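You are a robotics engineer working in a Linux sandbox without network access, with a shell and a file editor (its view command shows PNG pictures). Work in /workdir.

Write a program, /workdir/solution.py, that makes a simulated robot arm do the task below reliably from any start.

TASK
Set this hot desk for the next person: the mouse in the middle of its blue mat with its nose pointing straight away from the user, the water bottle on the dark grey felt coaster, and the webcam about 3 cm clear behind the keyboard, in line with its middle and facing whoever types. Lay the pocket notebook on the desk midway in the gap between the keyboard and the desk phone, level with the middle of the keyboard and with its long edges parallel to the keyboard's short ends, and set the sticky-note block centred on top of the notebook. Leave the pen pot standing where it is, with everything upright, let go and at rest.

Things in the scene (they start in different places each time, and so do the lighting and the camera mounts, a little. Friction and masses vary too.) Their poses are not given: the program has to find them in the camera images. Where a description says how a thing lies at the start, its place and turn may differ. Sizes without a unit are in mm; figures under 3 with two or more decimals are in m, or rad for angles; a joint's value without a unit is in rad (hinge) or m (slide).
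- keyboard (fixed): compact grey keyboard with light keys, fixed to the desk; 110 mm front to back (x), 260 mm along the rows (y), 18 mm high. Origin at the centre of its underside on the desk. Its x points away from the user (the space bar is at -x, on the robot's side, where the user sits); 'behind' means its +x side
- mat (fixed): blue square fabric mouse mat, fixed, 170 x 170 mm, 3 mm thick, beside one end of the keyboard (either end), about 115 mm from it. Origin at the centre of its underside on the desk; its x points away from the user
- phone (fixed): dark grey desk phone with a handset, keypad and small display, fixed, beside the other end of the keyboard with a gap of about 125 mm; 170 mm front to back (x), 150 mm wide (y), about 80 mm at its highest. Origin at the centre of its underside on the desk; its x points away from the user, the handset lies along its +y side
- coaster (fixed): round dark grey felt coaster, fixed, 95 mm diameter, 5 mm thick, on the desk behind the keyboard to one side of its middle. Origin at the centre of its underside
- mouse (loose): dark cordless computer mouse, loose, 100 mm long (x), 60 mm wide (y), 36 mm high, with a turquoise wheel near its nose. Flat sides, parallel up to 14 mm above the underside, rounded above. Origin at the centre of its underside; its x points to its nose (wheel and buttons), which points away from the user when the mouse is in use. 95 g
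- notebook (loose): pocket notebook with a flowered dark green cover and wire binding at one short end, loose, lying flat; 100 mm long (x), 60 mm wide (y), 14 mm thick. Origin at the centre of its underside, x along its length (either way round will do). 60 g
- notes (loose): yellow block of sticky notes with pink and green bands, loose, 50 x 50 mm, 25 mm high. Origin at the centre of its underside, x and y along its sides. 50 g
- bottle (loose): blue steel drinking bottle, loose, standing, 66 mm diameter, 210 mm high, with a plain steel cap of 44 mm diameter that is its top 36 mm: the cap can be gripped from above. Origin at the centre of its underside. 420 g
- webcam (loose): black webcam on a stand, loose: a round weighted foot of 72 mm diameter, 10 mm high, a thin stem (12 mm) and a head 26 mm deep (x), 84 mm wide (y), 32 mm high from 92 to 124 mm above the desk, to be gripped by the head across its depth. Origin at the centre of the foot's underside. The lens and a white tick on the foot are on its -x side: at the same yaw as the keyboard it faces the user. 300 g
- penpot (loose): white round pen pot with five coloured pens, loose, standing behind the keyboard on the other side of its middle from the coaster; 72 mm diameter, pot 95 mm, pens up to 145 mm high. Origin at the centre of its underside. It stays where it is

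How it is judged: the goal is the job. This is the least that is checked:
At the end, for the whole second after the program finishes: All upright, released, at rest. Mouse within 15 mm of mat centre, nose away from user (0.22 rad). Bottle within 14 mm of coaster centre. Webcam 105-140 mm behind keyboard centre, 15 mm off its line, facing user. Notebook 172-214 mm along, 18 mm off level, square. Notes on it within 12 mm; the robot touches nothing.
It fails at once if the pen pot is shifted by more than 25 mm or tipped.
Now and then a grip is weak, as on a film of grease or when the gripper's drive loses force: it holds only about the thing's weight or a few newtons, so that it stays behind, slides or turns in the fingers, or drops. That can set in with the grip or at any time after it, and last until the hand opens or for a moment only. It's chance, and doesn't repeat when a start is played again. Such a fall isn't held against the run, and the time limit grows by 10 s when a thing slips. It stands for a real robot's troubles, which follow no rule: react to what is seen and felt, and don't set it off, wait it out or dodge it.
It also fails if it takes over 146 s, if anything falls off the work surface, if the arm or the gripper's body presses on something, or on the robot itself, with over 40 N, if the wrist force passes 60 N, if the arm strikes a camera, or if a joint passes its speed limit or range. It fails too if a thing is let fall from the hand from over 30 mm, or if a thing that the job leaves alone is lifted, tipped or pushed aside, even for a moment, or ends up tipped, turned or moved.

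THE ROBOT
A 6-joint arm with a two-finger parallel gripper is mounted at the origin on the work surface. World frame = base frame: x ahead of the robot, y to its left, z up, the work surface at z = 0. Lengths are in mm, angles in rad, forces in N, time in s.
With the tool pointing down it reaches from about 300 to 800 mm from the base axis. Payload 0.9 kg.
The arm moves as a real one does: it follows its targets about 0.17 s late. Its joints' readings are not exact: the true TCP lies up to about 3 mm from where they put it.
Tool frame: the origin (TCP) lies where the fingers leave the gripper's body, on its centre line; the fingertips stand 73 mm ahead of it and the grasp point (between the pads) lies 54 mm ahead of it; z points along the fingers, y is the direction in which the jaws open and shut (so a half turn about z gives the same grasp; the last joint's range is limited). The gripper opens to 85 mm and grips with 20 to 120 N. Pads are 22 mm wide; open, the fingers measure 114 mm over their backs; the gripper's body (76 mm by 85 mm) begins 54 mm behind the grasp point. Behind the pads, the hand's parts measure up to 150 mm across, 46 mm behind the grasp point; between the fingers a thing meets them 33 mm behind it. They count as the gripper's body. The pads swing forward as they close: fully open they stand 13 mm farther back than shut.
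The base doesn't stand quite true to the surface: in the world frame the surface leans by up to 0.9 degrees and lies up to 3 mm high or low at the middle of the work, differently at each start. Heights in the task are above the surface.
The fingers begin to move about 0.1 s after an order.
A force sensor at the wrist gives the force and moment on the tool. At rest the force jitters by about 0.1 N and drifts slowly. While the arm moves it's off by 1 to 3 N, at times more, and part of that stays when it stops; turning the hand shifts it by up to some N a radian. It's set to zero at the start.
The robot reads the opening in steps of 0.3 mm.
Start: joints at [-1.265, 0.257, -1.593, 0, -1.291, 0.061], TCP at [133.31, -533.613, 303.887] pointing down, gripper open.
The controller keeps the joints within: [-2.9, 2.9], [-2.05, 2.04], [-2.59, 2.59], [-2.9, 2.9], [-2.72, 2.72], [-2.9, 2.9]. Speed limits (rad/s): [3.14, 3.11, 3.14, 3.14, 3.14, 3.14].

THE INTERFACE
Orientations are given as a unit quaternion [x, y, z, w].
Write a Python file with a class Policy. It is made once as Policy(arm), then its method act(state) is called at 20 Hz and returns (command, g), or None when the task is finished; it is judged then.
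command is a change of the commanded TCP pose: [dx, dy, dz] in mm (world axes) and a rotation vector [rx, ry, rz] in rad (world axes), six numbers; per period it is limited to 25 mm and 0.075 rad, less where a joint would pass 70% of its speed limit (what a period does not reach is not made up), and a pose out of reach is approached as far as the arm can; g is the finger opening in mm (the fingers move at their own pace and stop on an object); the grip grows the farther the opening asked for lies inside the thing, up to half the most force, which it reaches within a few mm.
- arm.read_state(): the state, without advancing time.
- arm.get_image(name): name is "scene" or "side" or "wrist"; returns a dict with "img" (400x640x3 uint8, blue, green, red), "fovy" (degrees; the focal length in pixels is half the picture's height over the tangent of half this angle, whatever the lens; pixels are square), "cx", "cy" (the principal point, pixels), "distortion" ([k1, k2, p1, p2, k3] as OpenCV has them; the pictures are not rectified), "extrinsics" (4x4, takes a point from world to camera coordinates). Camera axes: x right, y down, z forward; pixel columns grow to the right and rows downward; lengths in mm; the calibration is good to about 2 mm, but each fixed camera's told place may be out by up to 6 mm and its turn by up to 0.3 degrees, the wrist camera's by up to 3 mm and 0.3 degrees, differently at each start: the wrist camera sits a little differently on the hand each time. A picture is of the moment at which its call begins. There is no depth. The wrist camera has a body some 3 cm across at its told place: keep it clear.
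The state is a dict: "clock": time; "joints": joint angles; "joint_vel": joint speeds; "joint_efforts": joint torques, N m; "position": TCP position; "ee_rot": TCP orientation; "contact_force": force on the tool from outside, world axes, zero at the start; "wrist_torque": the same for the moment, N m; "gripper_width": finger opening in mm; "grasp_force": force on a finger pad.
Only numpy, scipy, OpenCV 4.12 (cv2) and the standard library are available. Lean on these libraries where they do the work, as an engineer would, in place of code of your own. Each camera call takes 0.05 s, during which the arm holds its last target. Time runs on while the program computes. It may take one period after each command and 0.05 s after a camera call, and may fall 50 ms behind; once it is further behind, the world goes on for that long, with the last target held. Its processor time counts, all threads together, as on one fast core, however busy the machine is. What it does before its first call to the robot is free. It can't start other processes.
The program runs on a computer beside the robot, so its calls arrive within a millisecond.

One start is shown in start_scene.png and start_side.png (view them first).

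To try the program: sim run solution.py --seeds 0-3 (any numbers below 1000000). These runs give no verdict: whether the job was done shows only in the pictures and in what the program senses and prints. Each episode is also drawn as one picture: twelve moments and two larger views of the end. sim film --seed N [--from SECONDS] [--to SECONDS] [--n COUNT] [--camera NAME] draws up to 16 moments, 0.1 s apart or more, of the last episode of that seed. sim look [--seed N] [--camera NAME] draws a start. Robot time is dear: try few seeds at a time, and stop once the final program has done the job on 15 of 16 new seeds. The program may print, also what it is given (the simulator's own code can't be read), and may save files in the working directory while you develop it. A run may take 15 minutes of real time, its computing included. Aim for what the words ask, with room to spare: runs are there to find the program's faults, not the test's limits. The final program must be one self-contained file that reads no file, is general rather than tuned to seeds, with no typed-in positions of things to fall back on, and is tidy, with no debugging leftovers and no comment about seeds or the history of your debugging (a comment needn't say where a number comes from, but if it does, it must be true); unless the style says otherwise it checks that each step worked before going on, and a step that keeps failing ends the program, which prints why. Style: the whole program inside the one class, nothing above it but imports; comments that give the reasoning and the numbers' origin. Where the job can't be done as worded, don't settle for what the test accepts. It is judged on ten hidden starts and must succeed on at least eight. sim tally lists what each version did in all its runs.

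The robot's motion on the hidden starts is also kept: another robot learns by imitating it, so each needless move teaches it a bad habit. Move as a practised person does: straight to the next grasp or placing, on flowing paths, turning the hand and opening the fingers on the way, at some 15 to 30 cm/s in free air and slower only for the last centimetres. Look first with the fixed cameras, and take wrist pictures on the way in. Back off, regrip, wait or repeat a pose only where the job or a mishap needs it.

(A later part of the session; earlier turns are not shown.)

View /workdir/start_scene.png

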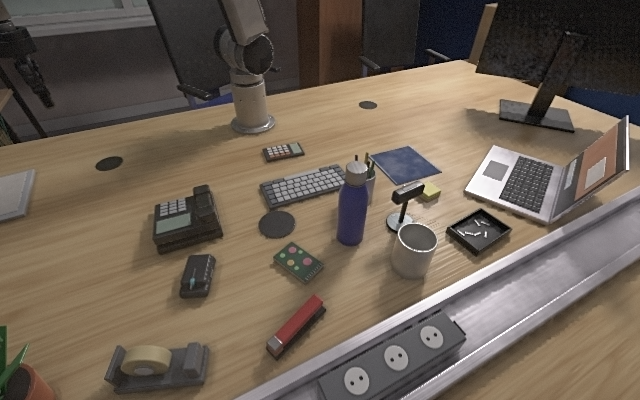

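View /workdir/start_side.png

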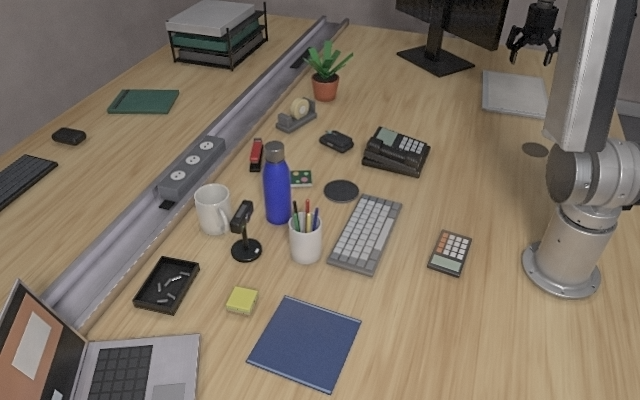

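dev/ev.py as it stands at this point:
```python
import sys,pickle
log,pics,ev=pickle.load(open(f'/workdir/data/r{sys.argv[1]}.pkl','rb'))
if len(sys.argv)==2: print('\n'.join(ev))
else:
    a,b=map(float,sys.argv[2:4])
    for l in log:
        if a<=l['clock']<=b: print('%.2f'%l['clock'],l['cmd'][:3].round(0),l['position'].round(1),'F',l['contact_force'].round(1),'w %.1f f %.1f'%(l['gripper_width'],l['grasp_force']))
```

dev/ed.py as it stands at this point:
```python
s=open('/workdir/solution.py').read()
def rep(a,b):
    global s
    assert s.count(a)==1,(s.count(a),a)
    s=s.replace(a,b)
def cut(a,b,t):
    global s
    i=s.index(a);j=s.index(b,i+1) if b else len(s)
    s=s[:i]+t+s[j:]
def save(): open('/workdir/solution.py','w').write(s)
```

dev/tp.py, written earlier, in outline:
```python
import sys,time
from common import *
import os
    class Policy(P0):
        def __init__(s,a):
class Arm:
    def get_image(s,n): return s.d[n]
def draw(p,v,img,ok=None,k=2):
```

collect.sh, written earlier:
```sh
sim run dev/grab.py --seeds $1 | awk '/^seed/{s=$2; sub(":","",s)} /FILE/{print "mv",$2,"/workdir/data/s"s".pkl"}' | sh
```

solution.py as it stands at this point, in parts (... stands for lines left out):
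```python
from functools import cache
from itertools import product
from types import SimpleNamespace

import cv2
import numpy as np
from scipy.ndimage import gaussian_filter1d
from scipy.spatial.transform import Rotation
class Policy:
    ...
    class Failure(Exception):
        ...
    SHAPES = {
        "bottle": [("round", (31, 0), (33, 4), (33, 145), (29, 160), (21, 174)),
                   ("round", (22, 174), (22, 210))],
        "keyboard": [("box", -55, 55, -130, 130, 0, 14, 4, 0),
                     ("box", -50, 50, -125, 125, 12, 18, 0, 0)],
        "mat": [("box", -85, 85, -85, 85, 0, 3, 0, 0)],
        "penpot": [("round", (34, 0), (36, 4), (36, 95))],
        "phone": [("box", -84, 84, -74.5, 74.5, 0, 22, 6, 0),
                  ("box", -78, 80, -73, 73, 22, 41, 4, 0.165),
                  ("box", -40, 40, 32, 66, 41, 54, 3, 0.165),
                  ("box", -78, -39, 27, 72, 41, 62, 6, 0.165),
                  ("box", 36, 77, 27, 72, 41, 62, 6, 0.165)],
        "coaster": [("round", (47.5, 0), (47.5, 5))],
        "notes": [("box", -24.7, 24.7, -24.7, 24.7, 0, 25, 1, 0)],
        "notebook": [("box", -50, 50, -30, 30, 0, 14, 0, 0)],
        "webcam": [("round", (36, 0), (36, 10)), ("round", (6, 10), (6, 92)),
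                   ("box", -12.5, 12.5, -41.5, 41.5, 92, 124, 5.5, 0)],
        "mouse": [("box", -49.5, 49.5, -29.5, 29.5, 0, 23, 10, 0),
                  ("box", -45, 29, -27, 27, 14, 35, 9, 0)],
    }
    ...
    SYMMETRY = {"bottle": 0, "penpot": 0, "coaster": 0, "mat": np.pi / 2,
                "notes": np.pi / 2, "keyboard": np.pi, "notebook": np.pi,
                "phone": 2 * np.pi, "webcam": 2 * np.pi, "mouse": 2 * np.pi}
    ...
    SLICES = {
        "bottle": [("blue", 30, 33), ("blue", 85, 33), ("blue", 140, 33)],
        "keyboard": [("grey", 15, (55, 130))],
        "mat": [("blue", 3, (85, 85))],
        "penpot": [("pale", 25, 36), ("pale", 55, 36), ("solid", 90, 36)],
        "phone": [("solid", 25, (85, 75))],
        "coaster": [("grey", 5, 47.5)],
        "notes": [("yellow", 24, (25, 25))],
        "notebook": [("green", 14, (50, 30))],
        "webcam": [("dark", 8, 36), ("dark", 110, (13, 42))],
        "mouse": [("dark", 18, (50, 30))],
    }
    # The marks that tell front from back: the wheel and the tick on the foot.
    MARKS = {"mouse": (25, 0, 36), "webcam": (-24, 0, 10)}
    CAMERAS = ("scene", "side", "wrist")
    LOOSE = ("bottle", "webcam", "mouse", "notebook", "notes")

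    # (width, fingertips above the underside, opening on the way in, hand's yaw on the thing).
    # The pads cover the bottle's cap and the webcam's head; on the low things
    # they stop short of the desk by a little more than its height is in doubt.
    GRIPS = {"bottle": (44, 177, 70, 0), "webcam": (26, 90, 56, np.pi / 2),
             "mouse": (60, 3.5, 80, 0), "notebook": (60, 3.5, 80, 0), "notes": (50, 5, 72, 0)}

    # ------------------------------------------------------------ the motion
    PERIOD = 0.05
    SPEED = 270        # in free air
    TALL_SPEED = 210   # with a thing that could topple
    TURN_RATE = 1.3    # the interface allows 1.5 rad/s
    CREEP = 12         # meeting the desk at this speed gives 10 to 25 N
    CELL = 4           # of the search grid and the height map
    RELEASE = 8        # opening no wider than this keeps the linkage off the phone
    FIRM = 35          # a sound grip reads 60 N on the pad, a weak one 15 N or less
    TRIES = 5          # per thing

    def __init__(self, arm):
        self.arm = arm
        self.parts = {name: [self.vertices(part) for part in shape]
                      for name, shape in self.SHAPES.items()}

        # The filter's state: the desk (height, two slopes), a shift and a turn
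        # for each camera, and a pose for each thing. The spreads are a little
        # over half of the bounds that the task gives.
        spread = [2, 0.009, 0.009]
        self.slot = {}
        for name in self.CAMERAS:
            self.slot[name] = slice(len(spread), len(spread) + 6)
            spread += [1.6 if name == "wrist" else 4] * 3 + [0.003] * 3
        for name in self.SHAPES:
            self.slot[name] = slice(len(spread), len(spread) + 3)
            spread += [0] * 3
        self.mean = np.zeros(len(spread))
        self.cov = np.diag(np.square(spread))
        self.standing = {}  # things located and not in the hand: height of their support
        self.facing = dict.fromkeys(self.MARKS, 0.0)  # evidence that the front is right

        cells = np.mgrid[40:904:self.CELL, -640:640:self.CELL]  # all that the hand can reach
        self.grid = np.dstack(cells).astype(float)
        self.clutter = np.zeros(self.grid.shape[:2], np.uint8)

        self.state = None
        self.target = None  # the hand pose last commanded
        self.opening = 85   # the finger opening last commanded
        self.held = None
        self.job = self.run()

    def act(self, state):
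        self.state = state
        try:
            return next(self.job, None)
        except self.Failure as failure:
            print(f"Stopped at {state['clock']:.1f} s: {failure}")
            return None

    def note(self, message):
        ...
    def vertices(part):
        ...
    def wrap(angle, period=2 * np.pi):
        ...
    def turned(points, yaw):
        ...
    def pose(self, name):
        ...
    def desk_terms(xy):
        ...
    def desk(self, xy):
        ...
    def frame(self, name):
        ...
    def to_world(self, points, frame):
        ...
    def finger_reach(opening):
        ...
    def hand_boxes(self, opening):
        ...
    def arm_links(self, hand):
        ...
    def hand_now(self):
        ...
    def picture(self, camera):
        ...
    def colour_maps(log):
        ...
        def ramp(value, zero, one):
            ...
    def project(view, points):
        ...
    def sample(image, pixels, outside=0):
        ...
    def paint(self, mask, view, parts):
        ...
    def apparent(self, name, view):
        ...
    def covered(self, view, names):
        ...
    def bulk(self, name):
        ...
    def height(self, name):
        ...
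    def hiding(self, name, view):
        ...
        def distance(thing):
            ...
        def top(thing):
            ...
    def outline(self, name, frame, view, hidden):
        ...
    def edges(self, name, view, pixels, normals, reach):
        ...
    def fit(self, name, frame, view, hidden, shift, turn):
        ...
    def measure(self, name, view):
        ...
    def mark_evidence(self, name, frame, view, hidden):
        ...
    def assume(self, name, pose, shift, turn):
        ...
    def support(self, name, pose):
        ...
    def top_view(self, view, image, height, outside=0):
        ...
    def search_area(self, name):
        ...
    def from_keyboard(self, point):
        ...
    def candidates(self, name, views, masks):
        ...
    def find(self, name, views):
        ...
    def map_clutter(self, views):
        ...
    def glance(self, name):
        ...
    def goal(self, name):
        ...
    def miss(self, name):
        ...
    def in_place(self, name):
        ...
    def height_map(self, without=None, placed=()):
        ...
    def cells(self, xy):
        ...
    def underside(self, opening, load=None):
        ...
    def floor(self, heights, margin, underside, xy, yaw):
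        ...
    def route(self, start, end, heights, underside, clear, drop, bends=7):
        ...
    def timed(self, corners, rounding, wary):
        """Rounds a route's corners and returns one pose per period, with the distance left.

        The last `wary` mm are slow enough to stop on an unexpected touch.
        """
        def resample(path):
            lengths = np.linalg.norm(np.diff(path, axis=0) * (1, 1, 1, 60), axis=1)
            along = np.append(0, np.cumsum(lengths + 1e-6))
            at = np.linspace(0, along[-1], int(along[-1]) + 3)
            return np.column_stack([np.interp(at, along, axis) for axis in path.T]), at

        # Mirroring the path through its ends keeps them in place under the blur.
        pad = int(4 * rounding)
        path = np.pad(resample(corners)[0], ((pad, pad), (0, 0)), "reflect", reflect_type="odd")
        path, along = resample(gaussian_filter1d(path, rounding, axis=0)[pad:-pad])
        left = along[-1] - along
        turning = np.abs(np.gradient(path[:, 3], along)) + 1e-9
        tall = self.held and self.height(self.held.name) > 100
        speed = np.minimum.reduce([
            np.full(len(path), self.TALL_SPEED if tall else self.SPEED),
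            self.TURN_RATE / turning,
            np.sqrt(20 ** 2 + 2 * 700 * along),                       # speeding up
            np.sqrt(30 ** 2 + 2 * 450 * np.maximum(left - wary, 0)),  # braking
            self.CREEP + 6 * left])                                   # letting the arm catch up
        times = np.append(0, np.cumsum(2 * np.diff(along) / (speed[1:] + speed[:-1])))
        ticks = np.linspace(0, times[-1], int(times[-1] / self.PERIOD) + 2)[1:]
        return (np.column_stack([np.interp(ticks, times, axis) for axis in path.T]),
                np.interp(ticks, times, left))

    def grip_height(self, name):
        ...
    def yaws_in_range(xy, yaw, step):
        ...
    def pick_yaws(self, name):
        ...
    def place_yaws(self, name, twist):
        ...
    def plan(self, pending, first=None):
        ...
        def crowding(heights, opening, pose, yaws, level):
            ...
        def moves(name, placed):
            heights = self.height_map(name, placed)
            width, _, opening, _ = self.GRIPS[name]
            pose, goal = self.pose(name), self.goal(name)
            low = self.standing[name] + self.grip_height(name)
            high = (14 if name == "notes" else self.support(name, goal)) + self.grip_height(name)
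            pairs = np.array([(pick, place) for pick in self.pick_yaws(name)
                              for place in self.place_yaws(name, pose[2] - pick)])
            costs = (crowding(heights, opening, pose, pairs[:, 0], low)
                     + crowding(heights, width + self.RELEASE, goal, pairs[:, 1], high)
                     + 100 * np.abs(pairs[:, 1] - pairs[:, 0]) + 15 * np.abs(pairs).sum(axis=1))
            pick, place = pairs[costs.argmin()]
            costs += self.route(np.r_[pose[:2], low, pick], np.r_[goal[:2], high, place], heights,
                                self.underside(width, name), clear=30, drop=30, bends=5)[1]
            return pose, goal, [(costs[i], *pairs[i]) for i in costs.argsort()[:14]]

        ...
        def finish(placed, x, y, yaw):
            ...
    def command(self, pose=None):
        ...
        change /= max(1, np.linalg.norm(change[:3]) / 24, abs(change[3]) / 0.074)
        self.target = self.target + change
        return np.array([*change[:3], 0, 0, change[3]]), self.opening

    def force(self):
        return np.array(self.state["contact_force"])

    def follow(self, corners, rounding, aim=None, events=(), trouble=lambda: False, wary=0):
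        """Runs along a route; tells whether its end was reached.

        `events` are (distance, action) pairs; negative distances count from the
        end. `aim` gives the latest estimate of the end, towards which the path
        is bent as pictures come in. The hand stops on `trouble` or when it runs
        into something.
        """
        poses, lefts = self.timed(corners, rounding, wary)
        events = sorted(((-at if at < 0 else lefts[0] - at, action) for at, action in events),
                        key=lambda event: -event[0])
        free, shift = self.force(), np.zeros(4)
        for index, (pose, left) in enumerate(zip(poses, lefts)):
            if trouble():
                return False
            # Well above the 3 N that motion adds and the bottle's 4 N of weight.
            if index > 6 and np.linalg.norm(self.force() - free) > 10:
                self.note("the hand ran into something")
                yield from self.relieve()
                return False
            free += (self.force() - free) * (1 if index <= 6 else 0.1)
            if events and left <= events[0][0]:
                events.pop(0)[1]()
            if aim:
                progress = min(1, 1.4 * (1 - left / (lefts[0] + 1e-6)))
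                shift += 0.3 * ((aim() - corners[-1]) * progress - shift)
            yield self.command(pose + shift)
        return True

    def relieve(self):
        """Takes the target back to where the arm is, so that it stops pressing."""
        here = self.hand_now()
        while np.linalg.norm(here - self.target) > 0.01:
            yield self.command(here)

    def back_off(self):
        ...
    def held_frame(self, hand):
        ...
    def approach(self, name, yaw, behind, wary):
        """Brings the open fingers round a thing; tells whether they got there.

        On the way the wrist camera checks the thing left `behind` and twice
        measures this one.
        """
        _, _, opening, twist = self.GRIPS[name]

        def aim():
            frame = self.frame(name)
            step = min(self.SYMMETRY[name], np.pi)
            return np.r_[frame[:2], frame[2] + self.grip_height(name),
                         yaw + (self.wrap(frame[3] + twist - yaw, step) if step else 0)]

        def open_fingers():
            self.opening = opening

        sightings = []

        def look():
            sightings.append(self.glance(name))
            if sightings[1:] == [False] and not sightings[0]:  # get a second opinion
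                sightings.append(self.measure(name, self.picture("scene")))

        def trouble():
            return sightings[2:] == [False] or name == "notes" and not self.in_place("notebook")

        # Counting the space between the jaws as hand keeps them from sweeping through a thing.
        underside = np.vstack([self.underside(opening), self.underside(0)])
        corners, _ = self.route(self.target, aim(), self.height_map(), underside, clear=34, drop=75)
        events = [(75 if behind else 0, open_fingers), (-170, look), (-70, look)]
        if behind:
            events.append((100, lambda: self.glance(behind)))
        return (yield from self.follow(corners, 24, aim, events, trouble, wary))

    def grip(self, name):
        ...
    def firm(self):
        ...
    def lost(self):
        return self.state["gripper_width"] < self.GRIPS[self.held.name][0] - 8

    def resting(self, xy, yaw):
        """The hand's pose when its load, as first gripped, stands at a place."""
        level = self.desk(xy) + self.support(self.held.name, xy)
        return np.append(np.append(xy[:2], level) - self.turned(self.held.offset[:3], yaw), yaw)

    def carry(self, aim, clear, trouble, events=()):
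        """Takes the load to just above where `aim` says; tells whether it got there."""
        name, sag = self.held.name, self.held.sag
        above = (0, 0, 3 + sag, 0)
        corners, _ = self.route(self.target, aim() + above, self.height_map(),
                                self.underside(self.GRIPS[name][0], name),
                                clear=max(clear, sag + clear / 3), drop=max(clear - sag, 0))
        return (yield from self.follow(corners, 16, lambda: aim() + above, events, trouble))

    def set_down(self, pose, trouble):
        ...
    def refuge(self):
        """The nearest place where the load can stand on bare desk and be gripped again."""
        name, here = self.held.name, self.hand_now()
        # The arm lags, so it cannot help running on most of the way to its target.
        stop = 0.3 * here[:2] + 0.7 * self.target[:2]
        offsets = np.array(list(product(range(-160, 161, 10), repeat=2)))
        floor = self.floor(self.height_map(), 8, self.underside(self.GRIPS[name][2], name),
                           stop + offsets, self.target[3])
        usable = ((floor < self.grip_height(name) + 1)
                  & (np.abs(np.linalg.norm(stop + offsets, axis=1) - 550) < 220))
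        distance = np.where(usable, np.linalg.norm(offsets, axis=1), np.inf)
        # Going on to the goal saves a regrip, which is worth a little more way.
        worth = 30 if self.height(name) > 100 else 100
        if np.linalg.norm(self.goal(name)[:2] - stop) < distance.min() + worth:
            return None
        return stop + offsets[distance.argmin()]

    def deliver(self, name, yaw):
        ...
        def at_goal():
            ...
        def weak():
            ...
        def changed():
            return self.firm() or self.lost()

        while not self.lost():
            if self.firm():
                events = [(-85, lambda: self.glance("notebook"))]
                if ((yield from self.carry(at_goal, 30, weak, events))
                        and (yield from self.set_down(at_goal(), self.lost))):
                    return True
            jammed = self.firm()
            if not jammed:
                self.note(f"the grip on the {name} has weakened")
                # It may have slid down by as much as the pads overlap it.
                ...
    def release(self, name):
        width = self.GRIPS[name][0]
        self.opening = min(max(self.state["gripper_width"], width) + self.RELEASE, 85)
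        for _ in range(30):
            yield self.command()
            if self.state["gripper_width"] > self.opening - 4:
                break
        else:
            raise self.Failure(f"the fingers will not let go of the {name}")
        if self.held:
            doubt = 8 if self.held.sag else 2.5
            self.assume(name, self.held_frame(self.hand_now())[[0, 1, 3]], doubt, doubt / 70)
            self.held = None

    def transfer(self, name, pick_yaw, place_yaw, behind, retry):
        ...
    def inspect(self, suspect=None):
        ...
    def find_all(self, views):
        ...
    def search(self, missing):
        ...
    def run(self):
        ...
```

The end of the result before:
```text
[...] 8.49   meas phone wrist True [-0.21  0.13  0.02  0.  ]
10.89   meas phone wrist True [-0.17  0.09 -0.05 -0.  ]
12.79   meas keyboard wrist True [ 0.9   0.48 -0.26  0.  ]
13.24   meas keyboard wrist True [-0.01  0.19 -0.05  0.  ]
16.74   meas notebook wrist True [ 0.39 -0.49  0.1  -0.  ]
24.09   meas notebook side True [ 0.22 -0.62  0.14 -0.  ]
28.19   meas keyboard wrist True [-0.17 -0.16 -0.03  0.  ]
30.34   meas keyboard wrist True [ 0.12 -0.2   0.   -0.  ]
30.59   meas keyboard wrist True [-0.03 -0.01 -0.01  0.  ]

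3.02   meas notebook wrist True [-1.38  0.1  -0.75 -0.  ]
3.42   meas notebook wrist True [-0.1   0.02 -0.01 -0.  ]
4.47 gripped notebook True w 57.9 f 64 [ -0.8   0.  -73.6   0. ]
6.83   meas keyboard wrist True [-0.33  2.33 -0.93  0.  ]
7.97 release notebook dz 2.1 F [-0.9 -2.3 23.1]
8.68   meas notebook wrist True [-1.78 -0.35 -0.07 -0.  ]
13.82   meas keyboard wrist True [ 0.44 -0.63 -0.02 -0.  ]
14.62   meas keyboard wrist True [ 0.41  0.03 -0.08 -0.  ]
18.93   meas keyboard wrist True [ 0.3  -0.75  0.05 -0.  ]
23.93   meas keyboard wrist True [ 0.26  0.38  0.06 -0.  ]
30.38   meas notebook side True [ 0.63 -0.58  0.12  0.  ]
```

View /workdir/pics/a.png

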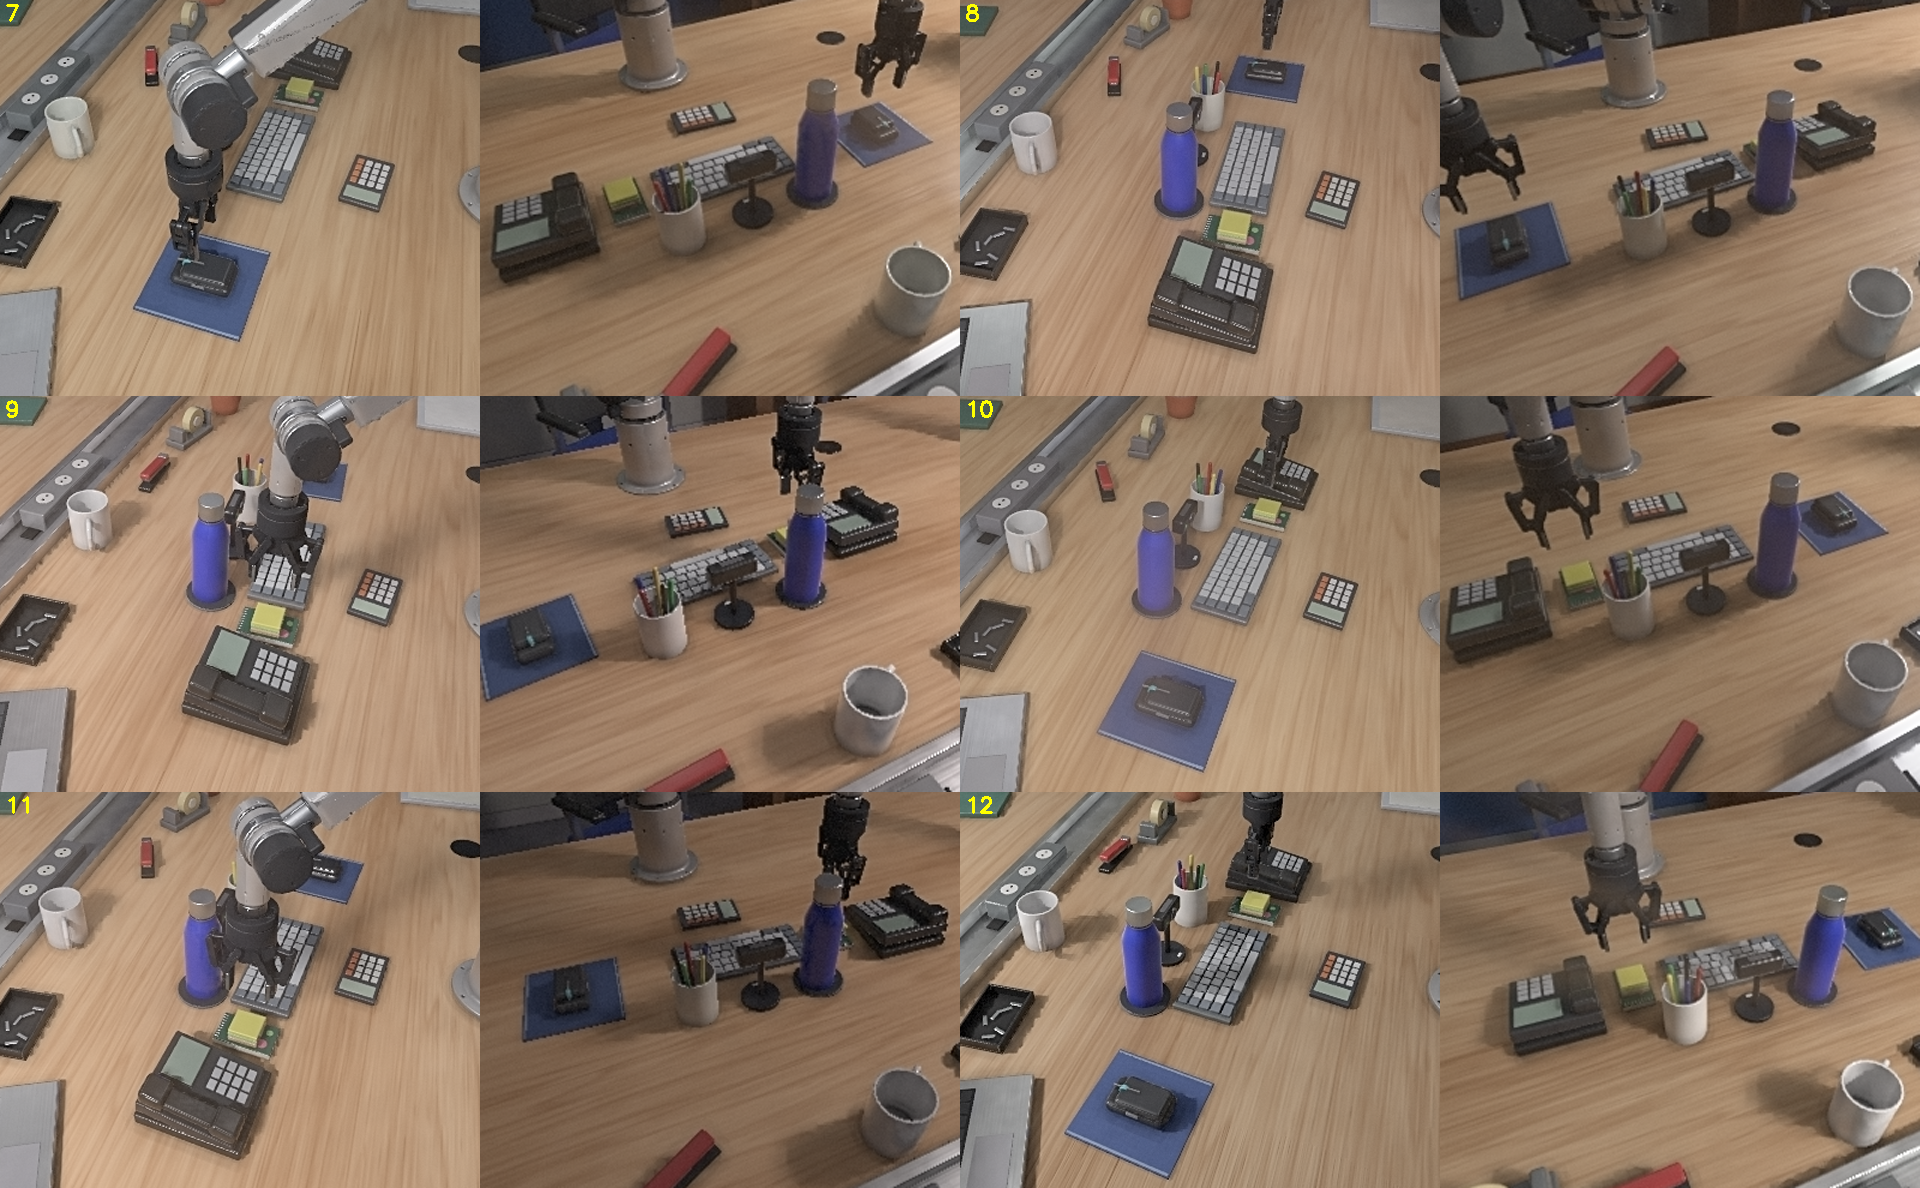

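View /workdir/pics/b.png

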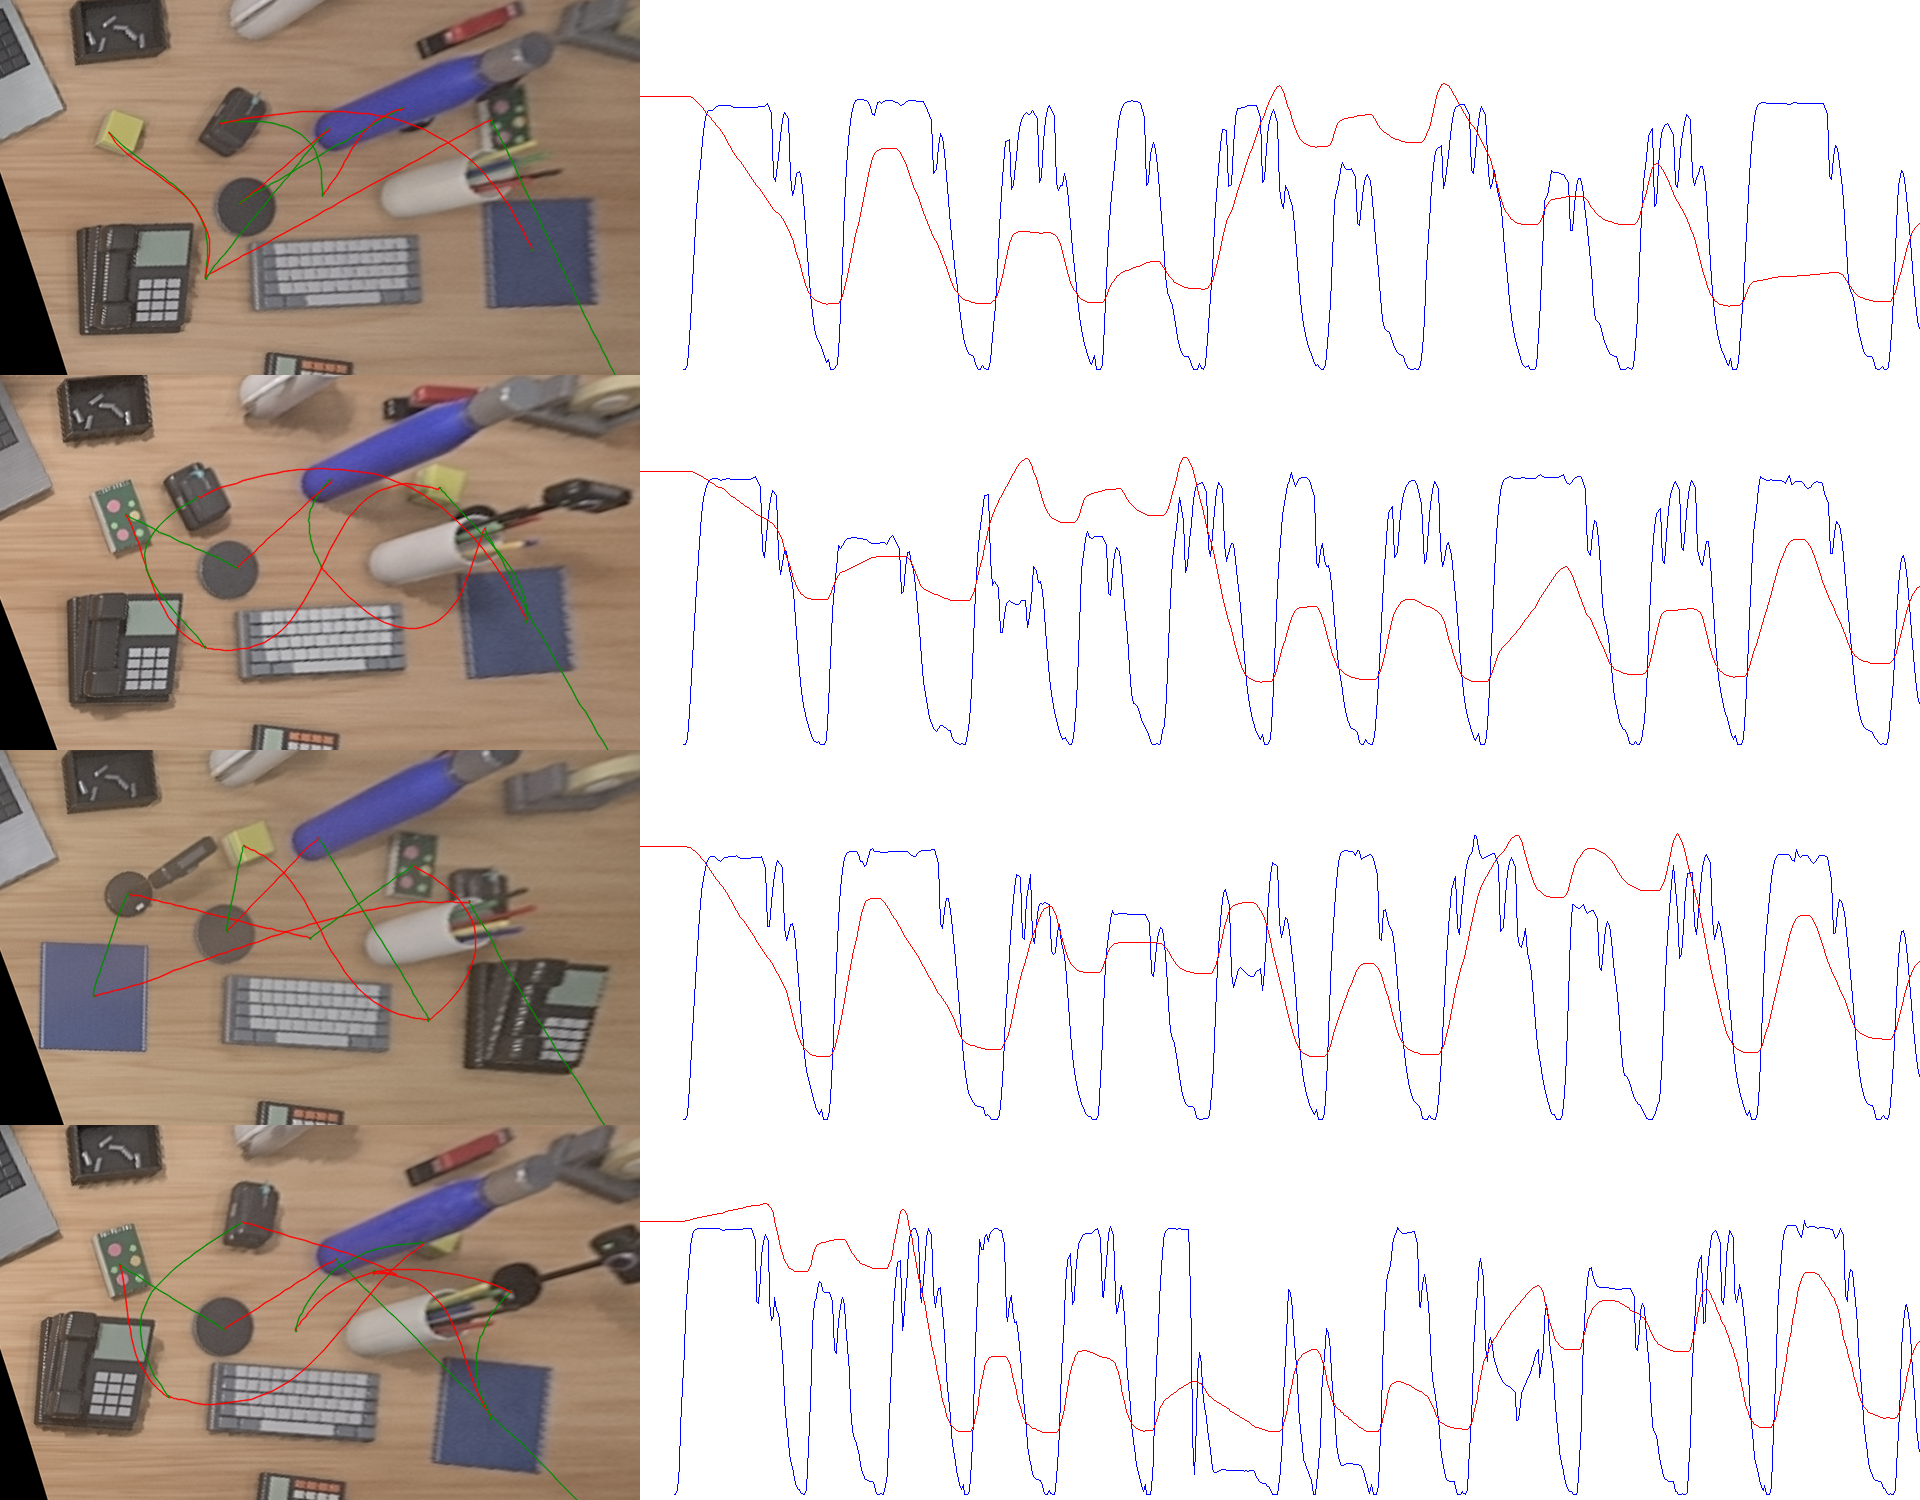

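```bash
cd /workdir/dev; cat > fz.py <<'E'
import sys,pickle,numpy as np,itertools,collections
R=collections.defaultdict(list)
for s in sys.argv[1:]:
    log,pics,ev=pickle.load(open(f'/workdir/data/r{s}.pkl','rb'))
    for n,g in itertools.groupby(enumerate(log),lambda l:l[1]['held']):
        g=list(g)
        if n and len(g)>35:
            free=log[g[0][0]-6]['contact_force'][2];g=[l for _,l in g]
            if min(l['grasp_force'] for l in g[:-4])<40: continue
            F=np.array([l['contact_force'][2] for l in g[8:-8]])-free;m=np.convolve(F,np.ones(3)/3,'valid')
            R[n].append('%s:%.1f/%.1f/%.1f'%(s,np.median(F),m.max(),F[-4:].mean()))
for n in R: print(n,*R[n])
E
python3 fz.py $(seq 0 12); python3 ev.py 9 10.2 11.6
```

```text
notebook 0:0.1/0.9/-0.2 1:0.0/0.7/-0.6 2:-0.2/0.5/-0.7 3:-0.3/0.5/-0.5 4:0.2/0.9/-0.2 5:-0.5/0.3/-0.7 6:-0.5/0.6/-0.9 7:-0.5/0.7/-0.4 8:-0.5/0.4/-0.6 9:-0.7/0.4/-1.1 10:-0.5/0.8/-0.8 11:-0.1/0.7/-0.1 12:-0.5/0.9/-0.5
webcam 0:-2.3/-1.1/-2.5 1:-3.4/-2.7/-3.6 2:-2.2/-1.3/-2.1 3:-1.9/-0.9/-2.4 4:-3.2/-2.7/-3.5 5:-1.9/-1.4/-2.4 6:-3.0/-2.0/-3.5 7:-3.0/-1.9/-2.9 8:-2.9/-1.6/-3.1 9:-2.3/-1.6/-2.4 10:-3.2/-2.3/-3.4 11:-2.4/-1.9/-2.6 12:-3.3/-1.6/-3.4
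bottle 0:-4.5/-3.7/-4.6 1:-3.9/-2.9/-4.1 3:-5.1/-3.8/-5.3 4:-5.2/-4.2/-5.5 5:-3.9/-2.7/-4.5 7:-3.7/-2.8/-4.1 8:-2.9/-2.1/-3.4 9:-3.6/-2.9/-3.5 10:-3.6/-3.1/-4.1 11:-3.2/-1.9/-3.3 12:-4.4/-3.6/-4.7
notes 1:-0.1/1.0/-0.4 2:-0.5/0.3/-0.5 3:-0.3/1.2/-0.4 4:-0.3/0.6/-0.7 5:-0.3/0.6/-0.6 7:0.0/0.9/-0.3 8:-0.1/0.6/-0.3 9:-0.4/0.3/-0.4 10:-0.5/0.7/-0.6 11:0.0/0.9/0.0 12:-0.3/0.4/-0.7
mouse 1:-0.5/-0.2/-0.8 2:-0.9/-0.1/-1.4 4:-0.9/0.4/-1.0 5:-0.7/0.9/-0.7 6:-0.8/0.3/-1.2 7:-1.0/-0.3/-1.0 8:-0.5/0.0/-0.7 9:-0.5/0.3/-0.8 10:-0.5/0.1/-0.5 11:-1.3/-0.4/-1.4 12:-0.9/0.1/-1.2
10.24 [683. -26. 248.] [682.9 -26.7 247.6] F [ 0.5 -2.   5.2] w 42.6 f 63.0
10.29 [682. -26. 251.] [682.9 -26.9 247.5] F [ 0.2 -0.3 10.4] w 42.6 f 62.1
10.34 [682. -26. 257.] [682.9 -26.9 247.5] F [-0.7 -0.1 10. ] w 42.6 f 62.1
10.39 [681. -24. 264.] [682.9 -26.9 247.5] F [-0.7 -0.1  9.9] w 42.6 f 62.1
10.44 [678. -21. 271.] [682.5 -26.9 247.5] F [ 0.2 -0.2  0.7] w 42.6 f 61.3
10.49 [672. -14. 275.] [681.3 -26.9 248. ] F [-0.3  0.4 -5.5] w 42.6 f 60.3
10.54 [665.  -7. 277.] [679.6 -26.9 250.8] F [-0.6 -0.1 -6.4] w 42.3 f 65.4
10.59 [657.   1. 278.] [677.9 -25.9 256.4] F [-1.  -1.1 -6.7] w 42.3 f 65.5
10.64 [650.   8. 278.] [676.1 -22.5 264.2] F [ 1.3 -1.  -4.8] w 42.6 f 65.5
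10.69 [643.  16. 279.] [672.2 -16.9 270.8] F [ 0.6 -0.7 -3.5] w 42.6 f 65.5
10.74 [636.  24. 279.] [666.   -9.9 275.1] F [ 0.9  0.1 -3.1] w 42.6 f 65.6
10.79 [629.  31. 280.] [658.7  -2.5 277.5] F [-1.1  0.  -3.8] w 42.6 f 65.6
10.84 [622.  39. 280.] [651.8   5.2 278.8] F [ 0.  -0.1 -3.3] w 42.6 f 65.6
10.89 [615.  46. 281.] [644.9  12.8 279.6] F [ 0.6 -0.1 -3.7] w 42.6 f 65.6
10.94 [608.  54. 281.] [637.8  20.5 280.2] F [ 0.3 -0.1 -4. ] w 42.6 f 65.6
10.99 [601.  62. 282.] [630.8  28.1 280.8] F [ 0.   0.6 -4.1] w 42.6 f 65.6
11.04 [594.  69. 282.] [623.7  35.8 281.4] F [-0.5  1.1 -4.4] w 42.6 f 65.6
11.09 [587.  77. 283.] [616.7  43.4 281.9] F [-0.6  1.5 -3. ] w 42.6 f 65.6
11.14 [579.  84. 283.] [609.6  51.  282.4] F [-0.6  0.3 -3.6] w 42.6 f 65.6
11.24 [572.  92. 284.] [596.1  65.6 283.6] F [-0.7  1.1 -4.3] w 42.6 f 65.7
11.29 [565.  99. 284.] [591.1  71.3 284.2] F [-0.4  0.5 -3.6] w 42.6 f 65.7
11.34 [558. 107. 284.] [586.1  76.9 284.2] F [ 0.1 -0.2 -4. ] w 42.6 f 65.7
11.39 [552. 114. 284.] [580.1  83.1 284.1] F [ 0.7 -0.6 -4.2] w 42.6 f 65.7
11.44 [546. 120. 281.] [573.5  89.9 284.2] F [-0.2  0.1 -3.5] w 42.6 f 65.7
11.49 [543. 123. 275.] [566.8  97.1 284.5] F [-0.5 -0.2 -3.3] w 42.6 f 65.7
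11.54 [542. 124. 270.] [560.3 104.2 284.5] F [-0.5  0.1 -3.2] w 42.6 f 65.7
11.59 [541. 125. 266.] [554.4 110.8 283.4] F [-1.8  0.5 -2.9] w 42.6 f 65.7
```

```bash
cd /workdir/dev; python3 - <<'E'
from ed import *
rep('from functools','from collections import deque\nfrom functools')
rep('''        self.held = None
        self.job''','''        self.held = None
        self.pushes = deque(maxlen=3)  # the latest upward forces on the hand
        self.job''')
rep('''        self.state = state
''','''        self.state = state
        self.weigh()
''')
rep('a weak one 15 N or less','a weak one under 25 N')
cut('        free, shift = self.force()','    def relieve','''        # A picture holds the arm for one period. Skipping half a pose on either side
        # of it keeps the speed even.
        ticks, shots = list(range(len(poses))), {}
        for at, action in looks:
            index = int(np.argmax(lefts <= (-at if at < 0 else lefts[0] - at)))
            while any(abs(index - other) < 3 for other in shots):
                index += 1
            if 2 <= index < len(poses):
                shots[index] = action
                ticks[index - 2:index] = index - 1.5, None

        free, shift = self.force(), np.zeros(4)
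        for tick in (tick for tick in ticks if tick is not None):
            if trouble():
                return False
            # Once the arm has lifted off; 10 N is beyond motion's 3 N and the bottle's 4 N.
            if tick > 6 and np.linalg.norm(self.force() - free) > 10:
                self.note("the hand ran into something")
                yield from self.relieve()
                return False
            free += (self.force() - free) * (1 if tick <= 6 else 0.1)
            gone = lefts[0] - lefts[int(tick)]
            if opening and gone > min(75, lefts[0] / 3):  # clear of what it let go
                self.opening = opening
            if tick in shots:
                shots[tick]()
            if aim:
                shift += 0.3 * ((aim() - corners[-1]) * min(1, 1.4 * gone / (lefts[0] + 1)) - shift)
            yield self.command((poses[int(tick)] + poses[int(tick + 0.5)]) / 2 + shift)
        return True

''')
cut('    def follow(','        # A picture holds','''    def follow(self, corners, rounding, aim=None, looks=(), trouble=lambda: False,
               wary=0, opening=None):
        """Runs along a route, setting the `opening` on the way; tells whether it got to the end.

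        `looks` are (distance, action) pairs; negative distances count from the
        end. `aim` gives the latest estimate of the end, towards which the path
        is bent as pictures come in. The hand stops on `trouble` or when it runs
        into something.
        """
        poses, lefts = self.timed(corners, rounding, wary)
''')
cut('        def open_fingers','        sightings = []','')
cut('        events = [(75 if','    def grip(','''        looks = [(-170, look), (-70, look)]
        if behind:
            looks.append((100, lambda: self.glance(behind)))
        return (yield from self.follow(corners, 24, aim, looks, trouble, wary, opening))

''')
rep('trouble, events=()):','trouble, looks=()):');rep('above, events, trouble','above, looks, trouble');rep('events = [(-85','looks = [(-85');rep('weak, events))','weak, looks))')
rep('sag=0)','sag=0, unloaded=False)')
cut('    def firm(','    def lost','''    def weigh(self):
        """Notices when a load's weight leaves a hand that is in the air, as it does when
        greasy pads slide off it. Only the bottle and the webcam are heavy enough to tell."""
        self.pushes.append(self.force()[2])
        if self.held and self.held.name in self.TALL:
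            hand = self.hand_now()
            aloft = hand[2] - self.resting(hand, hand[3])[2] > 10
            self.held.unloaded |= aloft and np.mean(self.pushes) - self.held.free > -0.4

    def firm(self):
        return self.state["grasp_force"] > self.FIRM and not (self.held and self.held.unloaded)

''')
rep('''"notebook", "notes")
''','''"notebook", "notes")
    TALL = ("bottle", "webcam")
''')
rep('self.height(self.held.name) > 100','self.held.name in self.TALL');rep('self.height(name) > 100','name in self.TALL')
cut('                # It may have slid','            spot =','''                # It may have slid down most of the pads' hold on it, but not below the desk.
                aloft = self.target[2] - self.resting(self.target, self.target[3])[2]
                self.held.sag = np.clip(aloft - 3, 1, 24 if name in self.TALL else 12)
''')
rep('costs += self.route(','''# A laden hand's way counts double, as a load may drop from it.
            costs += 2 * self.route(''')
rep('''place], heights,
                                self.underside(width, name), clear=30, drop=30, bends=5)[1]''','''place],
                                    heights, self.underside(width, name), 30, 30, bends=5)[1]''')
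save()
E
cd ..; sh dev/collect.sh 24-79; cd dev; cat > pl.py <<'E'
from tp import *
from multiprocessing import Pool
def f(s):
    d=load(s);t=time.process_time();p,vs,miss=survey(d);p.target=p.hand_now()
    if miss: return s,miss
    st=p.plan(list(p.LOOSE));t=time.process_time()-t;o=[];H=[];L=0;fl=[]
    for n in p.SHAPES:
        q=[p.fit(n,p.apparent(n,v)[0],v,p.hiding(n,v),4,.04) for v in vs];q=[x.quality for x in q if x];x=p.pose(n)
        if not q or max(q)<.7 and n!='penpot' or min(q)<.45: fl.append((n,np.round(q,2)))
        if n in p.LOOSE and (not 570<x[0]<740 or p.standing[n] or p.SYMMETRY[n] and abs(p.wrap(x[2],p.SYMMETRY[n]))>.95): fl.append((n,x.round(2)))
    k=p.pose('keyboard');g=abs(p.from_keyboard(p.goal('notebook'))[1]);dy=p.goal('mouse')[2]-k[2]
    for n,a,b in st:
        h=p.height_map(n);w,_,op,_=p.GRIPS[n];A=np.r_[p.pose(n)[:2],p.grip_height(n),a];G=p.goal(n);B=np.r_[G[:2],p.grip_height(n)+p.support(n,G),b]
        cl=[max([0]+[m for m in(4,8,12,16) if p.floor(h,m,p.underside(o_),X[:2],X[3])<=X[2]]) for X,o_ in((A,op),(B,w+8))]
        c,_=p.route(A,B,h,p.underside(w,n),30,30);H.append(c[:,2].max()-A[2]);L+=np.linalg.norm(np.diff(c[:,:3],axis=0),axis=1).sum()
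        o.append('%s:%d/%d h%d'%(n[:2]+n[-1],*cl,H[-1]));p.assume(n,G,1,.01)
    return s,'%.1fs'%t,' '.join(o),int(L),int(g),round(float(dy),2),fl or ''
for r in Pool(4).map(f,range(int(sys.argv[1]),int(sys.argv[2])+1)): print(*r)
E
OMP_NUM_THREADS=1 python3 pl.py 0 79
```

```text
0 1.1s nok:16/0 h52 nos:16/16 h49 wem:16/16 h64 moe:16/16 h36 boe:16/16 h37 2283 191 0.02 [('webcam', array([ 608.03, -323.26,    3.28]))]
1 1.0s wem:16/16 h33 nok:16/0 h55 nos:16/16 h44 boe:16/16 h35 moe:16/16 h33 1634 193 0.01 [('penpot', array([0.43, 0.76], dtype=float32))]
2 1.0s moe:16/16 h55 nok:16/0 h52 boe:16/16 h36 wem:16/16 h33 nos:16/16 h101 2691 190 -0.04 
3 1.1s boe:16/16 h35 wem:16/8 h65 nok:16/0 h103 nos:16/16 h103 moe:16/16 h33 1766 193 -0.03 
4 1.0s moe:16/16 h44 nok:16/0 h53 nos:16/16 h104 boe:16/16 h35 wem:16/16 h30 2118 193 -0.02 
5 1.1s nok:16/0 h87 nos:16/16 h50 wem:16/16 h30 moe:16/16 h79 boe:16/16 h35 1982 195 -0.04 
6 1.1s nok:16/0 h81 nos:16/16 h84 boe:16/16 h35 wem:16/16 h64 moe:16/16 h33 1784 188 -0.01 
7 1.0s nok:16/0 h102 nos:16/16 h49 boe:16/16 h65 wem:16/16 h66 moe:16/16 h36 2318 190 0.02 
8 1.1s nok:16/0 h175 nos:16/16 h44 boe:16/16 h35 wem:16/16 h30 moe:16/16 h33 2223 193 -0.01 
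9 1.0s nok:16/0 h64 moe:16/16 h53 wem:16/16 h47 boe:16/16 h35 nos:16/16 h153 2415 192 0.04 
10 1.2s moe:8/16 h173 wem:16/16 h36 nok:16/0 h102 boe:16/16 h39 nos:16/16 h153 2473 195 0.03 
11 1.0s boe:16/16 h35 nok:0/0 h83 nos:16/16 h175 moe:16/16 h39 wem:16/4 h32 2400 191 -0.03 
12 1.0s wem:16/16 h34 moe:16/16 h56 nok:16/0 h53 boe:16/16 h55 nos:16/16 h154 2504 195 -0.03 
13 1.1s nok:16/0 h103 nos:16/16 h107 moe:16/16 h48 wem:16/16 h50 boe:16/16 h35 2006 189 -0.04 
14 0.9s nok:16/0 h78 boe:16/16 h54 wem:16/16 h30 nos:16/16 h82 moe:16/16 h33 2170 192 0.02 
15 1.2s nok:16/0 h38 nos:16/16 h49 boe:16/16 h35 wem:16/0 h32 moe:16/16 h33 2166 196 -0.01 [('webcam', array([ 638.45, -262.81,    3.09]))]
16 1.1s nok:8/0 h105 moe:16/16 h33 nos:16/16 h48 wem:8/16 h31 boe:16/16 h35 1930 196 0.03 
17 1.0s nok:16/0 h173 moe:4/16 h86 nos:8/16 h79 boe:16/16 h36 wem:16/16 h31 2469 188 0.01 
18 1.1s moe:16/16 h33 nok:16/0 h155 boe:16/16 h35 wem:16/16 h33 nos:16/16 h68 1973 190 0.0 
19 1.0s boe:16/16 h36 wem:16/12 h65 nok:16/0 h107 nos:16/16 h86 moe:16/16 h33 1846 195 -0.0 
20 1.1s nok:16/0 h46 nos:16/16 h47 moe:12/16 h55 boe:16/16 h35 wem:16/16 h30 2470 192 0.03 
21 1.0s nok:16/0 h84 nos:16/16 h108 wem:16/16 h40 moe:16/16 h35 boe:16/16 h35 1987 194 -0.03 
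22 1.0s wem:16/16 h29 nok:16/0 h84 nos:16/16 h48 boe:16/16 h35 moe:16/16 h33 2201 191 0.03 
23 1.0s wem:16/16 h56 boe:16/16 h44 moe:16/16 h33 nok:16/0 h175 nos:16/16 h104 2060 189 -0.02 
24 1.0s nok:16/0 h56 moe:16/16 h55 nos:16/16 h48 boe:16/16 h36 wem:16/16 h33 2488 193 -0.03 
25 1.1s moe:16/16 h33 nok:16/0 h57 nos:16/16 h104 boe:16/16 h35 wem:16/4 h32 1863 196 0.02 
26 1.0s moe:16/16 h33 boe:16/16 h35 wem:16/16 h30 nok:4/0 h82 nos:16/16 h83 1537 188 -0.02 [('webcam', array([ 708.16, -120.69,    2.76]))]
27 1.0s nok:16/0 h76 nos:16/16 h101 wem:16/16 h30 moe:16/16 h34 boe:16/16 h35 1798 191 -0.03 
28 1.0s nok:16/0 h47 wem:16/16 h35 nos:16/16 h53 boe:16/16 h35 moe:16/16 h34 1681 193 0.03 
29 1.0s nok:16/4 h54 nos:16/16 h48 wem:16/16 h29 moe:16/16 h33 boe:16/16 h35 2362 201 -0.01 
30 1.1s moe:16/16 h36 boe:16/16 h44 nok:16/0 h127 wem:16/16 h29 nos:16/16 h154 2125 192 -0.02 
31 1.0s moe:16/16 h82 nok:16/0 h57 boe:16/16 h36 wem:16/8 h33 nos:16/16 h108 2437 198 -0.03 
32 1.0s nok:16/0 h48 moe:0/16 h84 nos:16/16 h108 boe:16/16 h35 wem:16/16 h31 2328 192 0.01 
33 1.0s wem:16/16 h29 nok:16/0 h153 nos:16/16 h47 boe:16/16 h38 moe:16/16 h33 2063 196 0.01 
34 1.0s nok:16/0 h55 nos:16/16 h49 wem:16/16 h36 boe:16/16 h63 moe:16/16 h33 2064 196 0.03 
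35 1.1s nok:16/0 h53 wem:12/16 h29 moe:8/16 h58 nos:16/16 h50 boe:16/16 h35 2392 195 0.03 
36 1.0s moe:16/16 h53 nok:0/0 h175 nos:16/16 h126 wem:16/16 h35 boe:16/16 h35 2564 191 0.03 
37 1.0s wem:16/16 h45 nok:16/0 h128 moe:16/16 h176 boe:16/16 h35 nos:16/16 h153 2420 192 -0.03 
38 1.0s nok:16/0 h77 nos:16/16 h44 boe:16/16 h35 wem:16/16 h66 moe:16/16 h34 1756 190 0.0 
39 1.0s wem:16/16 h35 nok:16/0 h88 moe:8/16 h177 nos:16/16 h51 boe:16/16 h35 2256 193 -0.02 
40 ['notebook']
41 1.0s nok:16/0 h53 nos:16/16 h83 wem:12/16 h31 moe:16/16 h38 boe:16/16 h38 1894 194 0.01 
42 1.0s nok:16/0 h103 nos:16/16 h102 wem:16/16 h30 boe:16/16 h36 moe:16/16 h34 1452 189 0.03 
43 1.0s nok:12/0 h48 moe:16/16 h56 nos:16/16 h47 wem:16/16 h51 boe:16/16 h36 2026 196 -0.02 
44 1.0s wem:16/16 h53 nok:16/0 h80 boe:16/16 h35 moe:16/16 h53 nos:16/16 h167 2190 190 -0.01 
45 1.0s moe:16/16 h33 nok:16/0 h54 boe:16/16 h35 wem:16/16 h56 nos:16/16 h101 1818 193 0.01 
46 1.0s wem:16/16 h30 moe:16/16 h34 nok:16/0 h54 nos:16/16 h105 boe:16/16 h35 1894 195 0.02 
47 1.0s wem:16/16 h29 nok:16/0 h46 moe:16/16 h103 boe:16/16 h35 nos:16/16 h173 2495 195 0.03 
48 1.0s moe:16/16 h34 nok:16/0 h45 nos:16/16 h44 wem:16/16 h29 boe:16/16 h38 1629 191 0.0 
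49 1.0s nok:4/0 h60 moe:16/16 h57 nos:16/16 h179 boe:16/16 h35 wem:16/16 h32 2399 197 0.03 
50 1.0s nok:16/0 h109 moe:16/16 h36 nos:16/16 h47 boe:16/16 h35 wem:16/16 h31 2382 192 0.0 
51 1.0s nok:16/0 h175 moe:12/16 h114 nos:12/16 h128 boe:16/16 h35 wem:16/8 h32 2649 193 0.02 
52 1.0s nok:16/0 h78 moe:16/16 h128 wem:16/16 h57 nos:8/16 h44 boe:16/16 h35 2182 190 -0.04 
53 1.1s wem:16/16 h65 nok:16/0 h49 boe:16/16 h35 moe:16/16 h55 nos:16/16 h126 2127 196 0.02 
54 1.0s wem:16/16 h43 nok:16/0 h64 nos:16/16 h65 boe:16/16 h35 moe:16/16 h33 2203 198 -0.03 
55 1.0s wem:16/16 h64 nok:8/0 h83 nos:16/16 h49 boe:16/16 h35 moe:16/16 h35 2160 193 0.04 
56 1.0s wem:16/16 h43 moe:12/16 h43 nok:16/0 h106 boe:16/16 h55 nos:16/16 h108 2392 195 -0.01 
57 1.0s nok:8/0 h67 moe:16/16 h55 nos:16/16 h47 boe:16/16 h35 wem:16/16 h31 2319 193 0.01 
58 0.9s wem:16/16 h34 nok:16/0 h85 nos:16/16 h84 boe:16/16 h35 moe:16/16 h33 1853 195 -0.02 
59 1.0s moe:16/16 h35 wem:16/16 h36 boe:16/16 h55 nok:16/0 h82 nos:16/16 h154 2039 197 0.04 
60 1.0s nok:16/0 h47 moe:4/16 h128 nos:16/16 h108 boe:16/16 h38 wem:16/16 h32 2173 193 0.03 
61 1.0s wem:16/16 h65 moe:16/16 h43 nok:16/0 h53 boe:16/16 h55 nos:16/16 h84 2305 192 0.03 
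62 1.0s boe:16/16 h35 moe:16/16 h34 wem:16/8 h32 nok:16/0 h82 nos:16/16 h81 1649 191 0.03 
63 1.0s nok:16/0 h47 nos:16/16 h44 moe:16/16 h53 boe:16/16 h35 wem:16/16 h30 2122 197 -0.02 
64 1.0s moe:16/16 h33 nok:0/0 h83 nos:16/12 h107 boe:16/16 h35 wem:16/16 h29 1869 187 0.02 
65 1.0s wem:16/16 h43 nok:16/0 h80 moe:16/16 h83 boe:16/16 h39 nos:16/16 h174 2612 190 -0.03 
66 1.0s nok:0/0 h55 wem:16/16 h31 nos:16/16 h50 boe:16/16 h35 moe:16/16 h33 2172 194 -0.0 
67 1.0s nok:16/0 h102 wem:16/16 h30 nos:0/16 h136 boe:16/16 h35 moe:12/16 h87 1697 194 -0.01 
68 1.0s nok:16/0 h47 nos:16/16 h46 boe:16/16 h35 wem:16/16 h65 moe:16/16 h33 1769 192 0.01 
69 0.9s nok:16/0 h109 nos:16/16 h47 wem:16/16 h30 boe:16/16 h36 moe:16/16 h35 1896 190 -0.01 
70 1.0s wem:16/16 h44 nok:16/0 h46 nos:16/16 h44 boe:16/16 h35 moe:16/16 h36 1798 194 -0.05 
71 1.0s nok:16/0 h78 moe:16/16 h53 boe:16/16 h35 wem:0/16 h41 nos:16/16 h154 2265 187 -0.03 
72 1.0s nok:16/0 h52 moe:16/16 h33 nos:16/16 h49 boe:16/16 h35 wem:16/16 h29 2067 193 -0.03 
73 1.0s moe:16/16 h33 boe:16/16 h45 nok:16/0 h84 wem:16/8 h33 nos:16/16 h174 2195 193 -0.03 
74 1.0s moe:0/16 h182 nok:16/0 h45 nos:16/16 h46 wem:16/16 h34 boe:16/16 h183 2413 195 0.02 [('mouse', array([0.56, 0.67], dtype=float32)), ('mouse', array([ 3.650e+01, -4.986e+02,  3.300e-01]))]
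75 1.0s boe:16/16 h35 moe:16/16 h35 wem:16/16 h31 nok:16/0 h102 nos:16/16 h105 1738 192 0.04 
76 1.0s moe:16/16 h33 nok:16/0 h81 boe:16/16 h35 wem:16/8 h33 nos:16/16 h154 1936 190 0.04 
77 1.1s nok:16/0 h53 wem:16/16 h29 moe:8/16 h140 nos:16/16 h49 boe:16/16 h35 2723 195 -0.02 
78 1.0s moe:16/16 h54 nok:16/0 h175 nos:16/16 h44 wem:16/16 h30 boe:16/16 h35 2217 193 -0.02 
79 1.0s moe:0/16 h133 nok:8/0 h66 nos:16/16 h48 boe:16/16 h36 wem:16/16 h32 2101 195 -0.01
```

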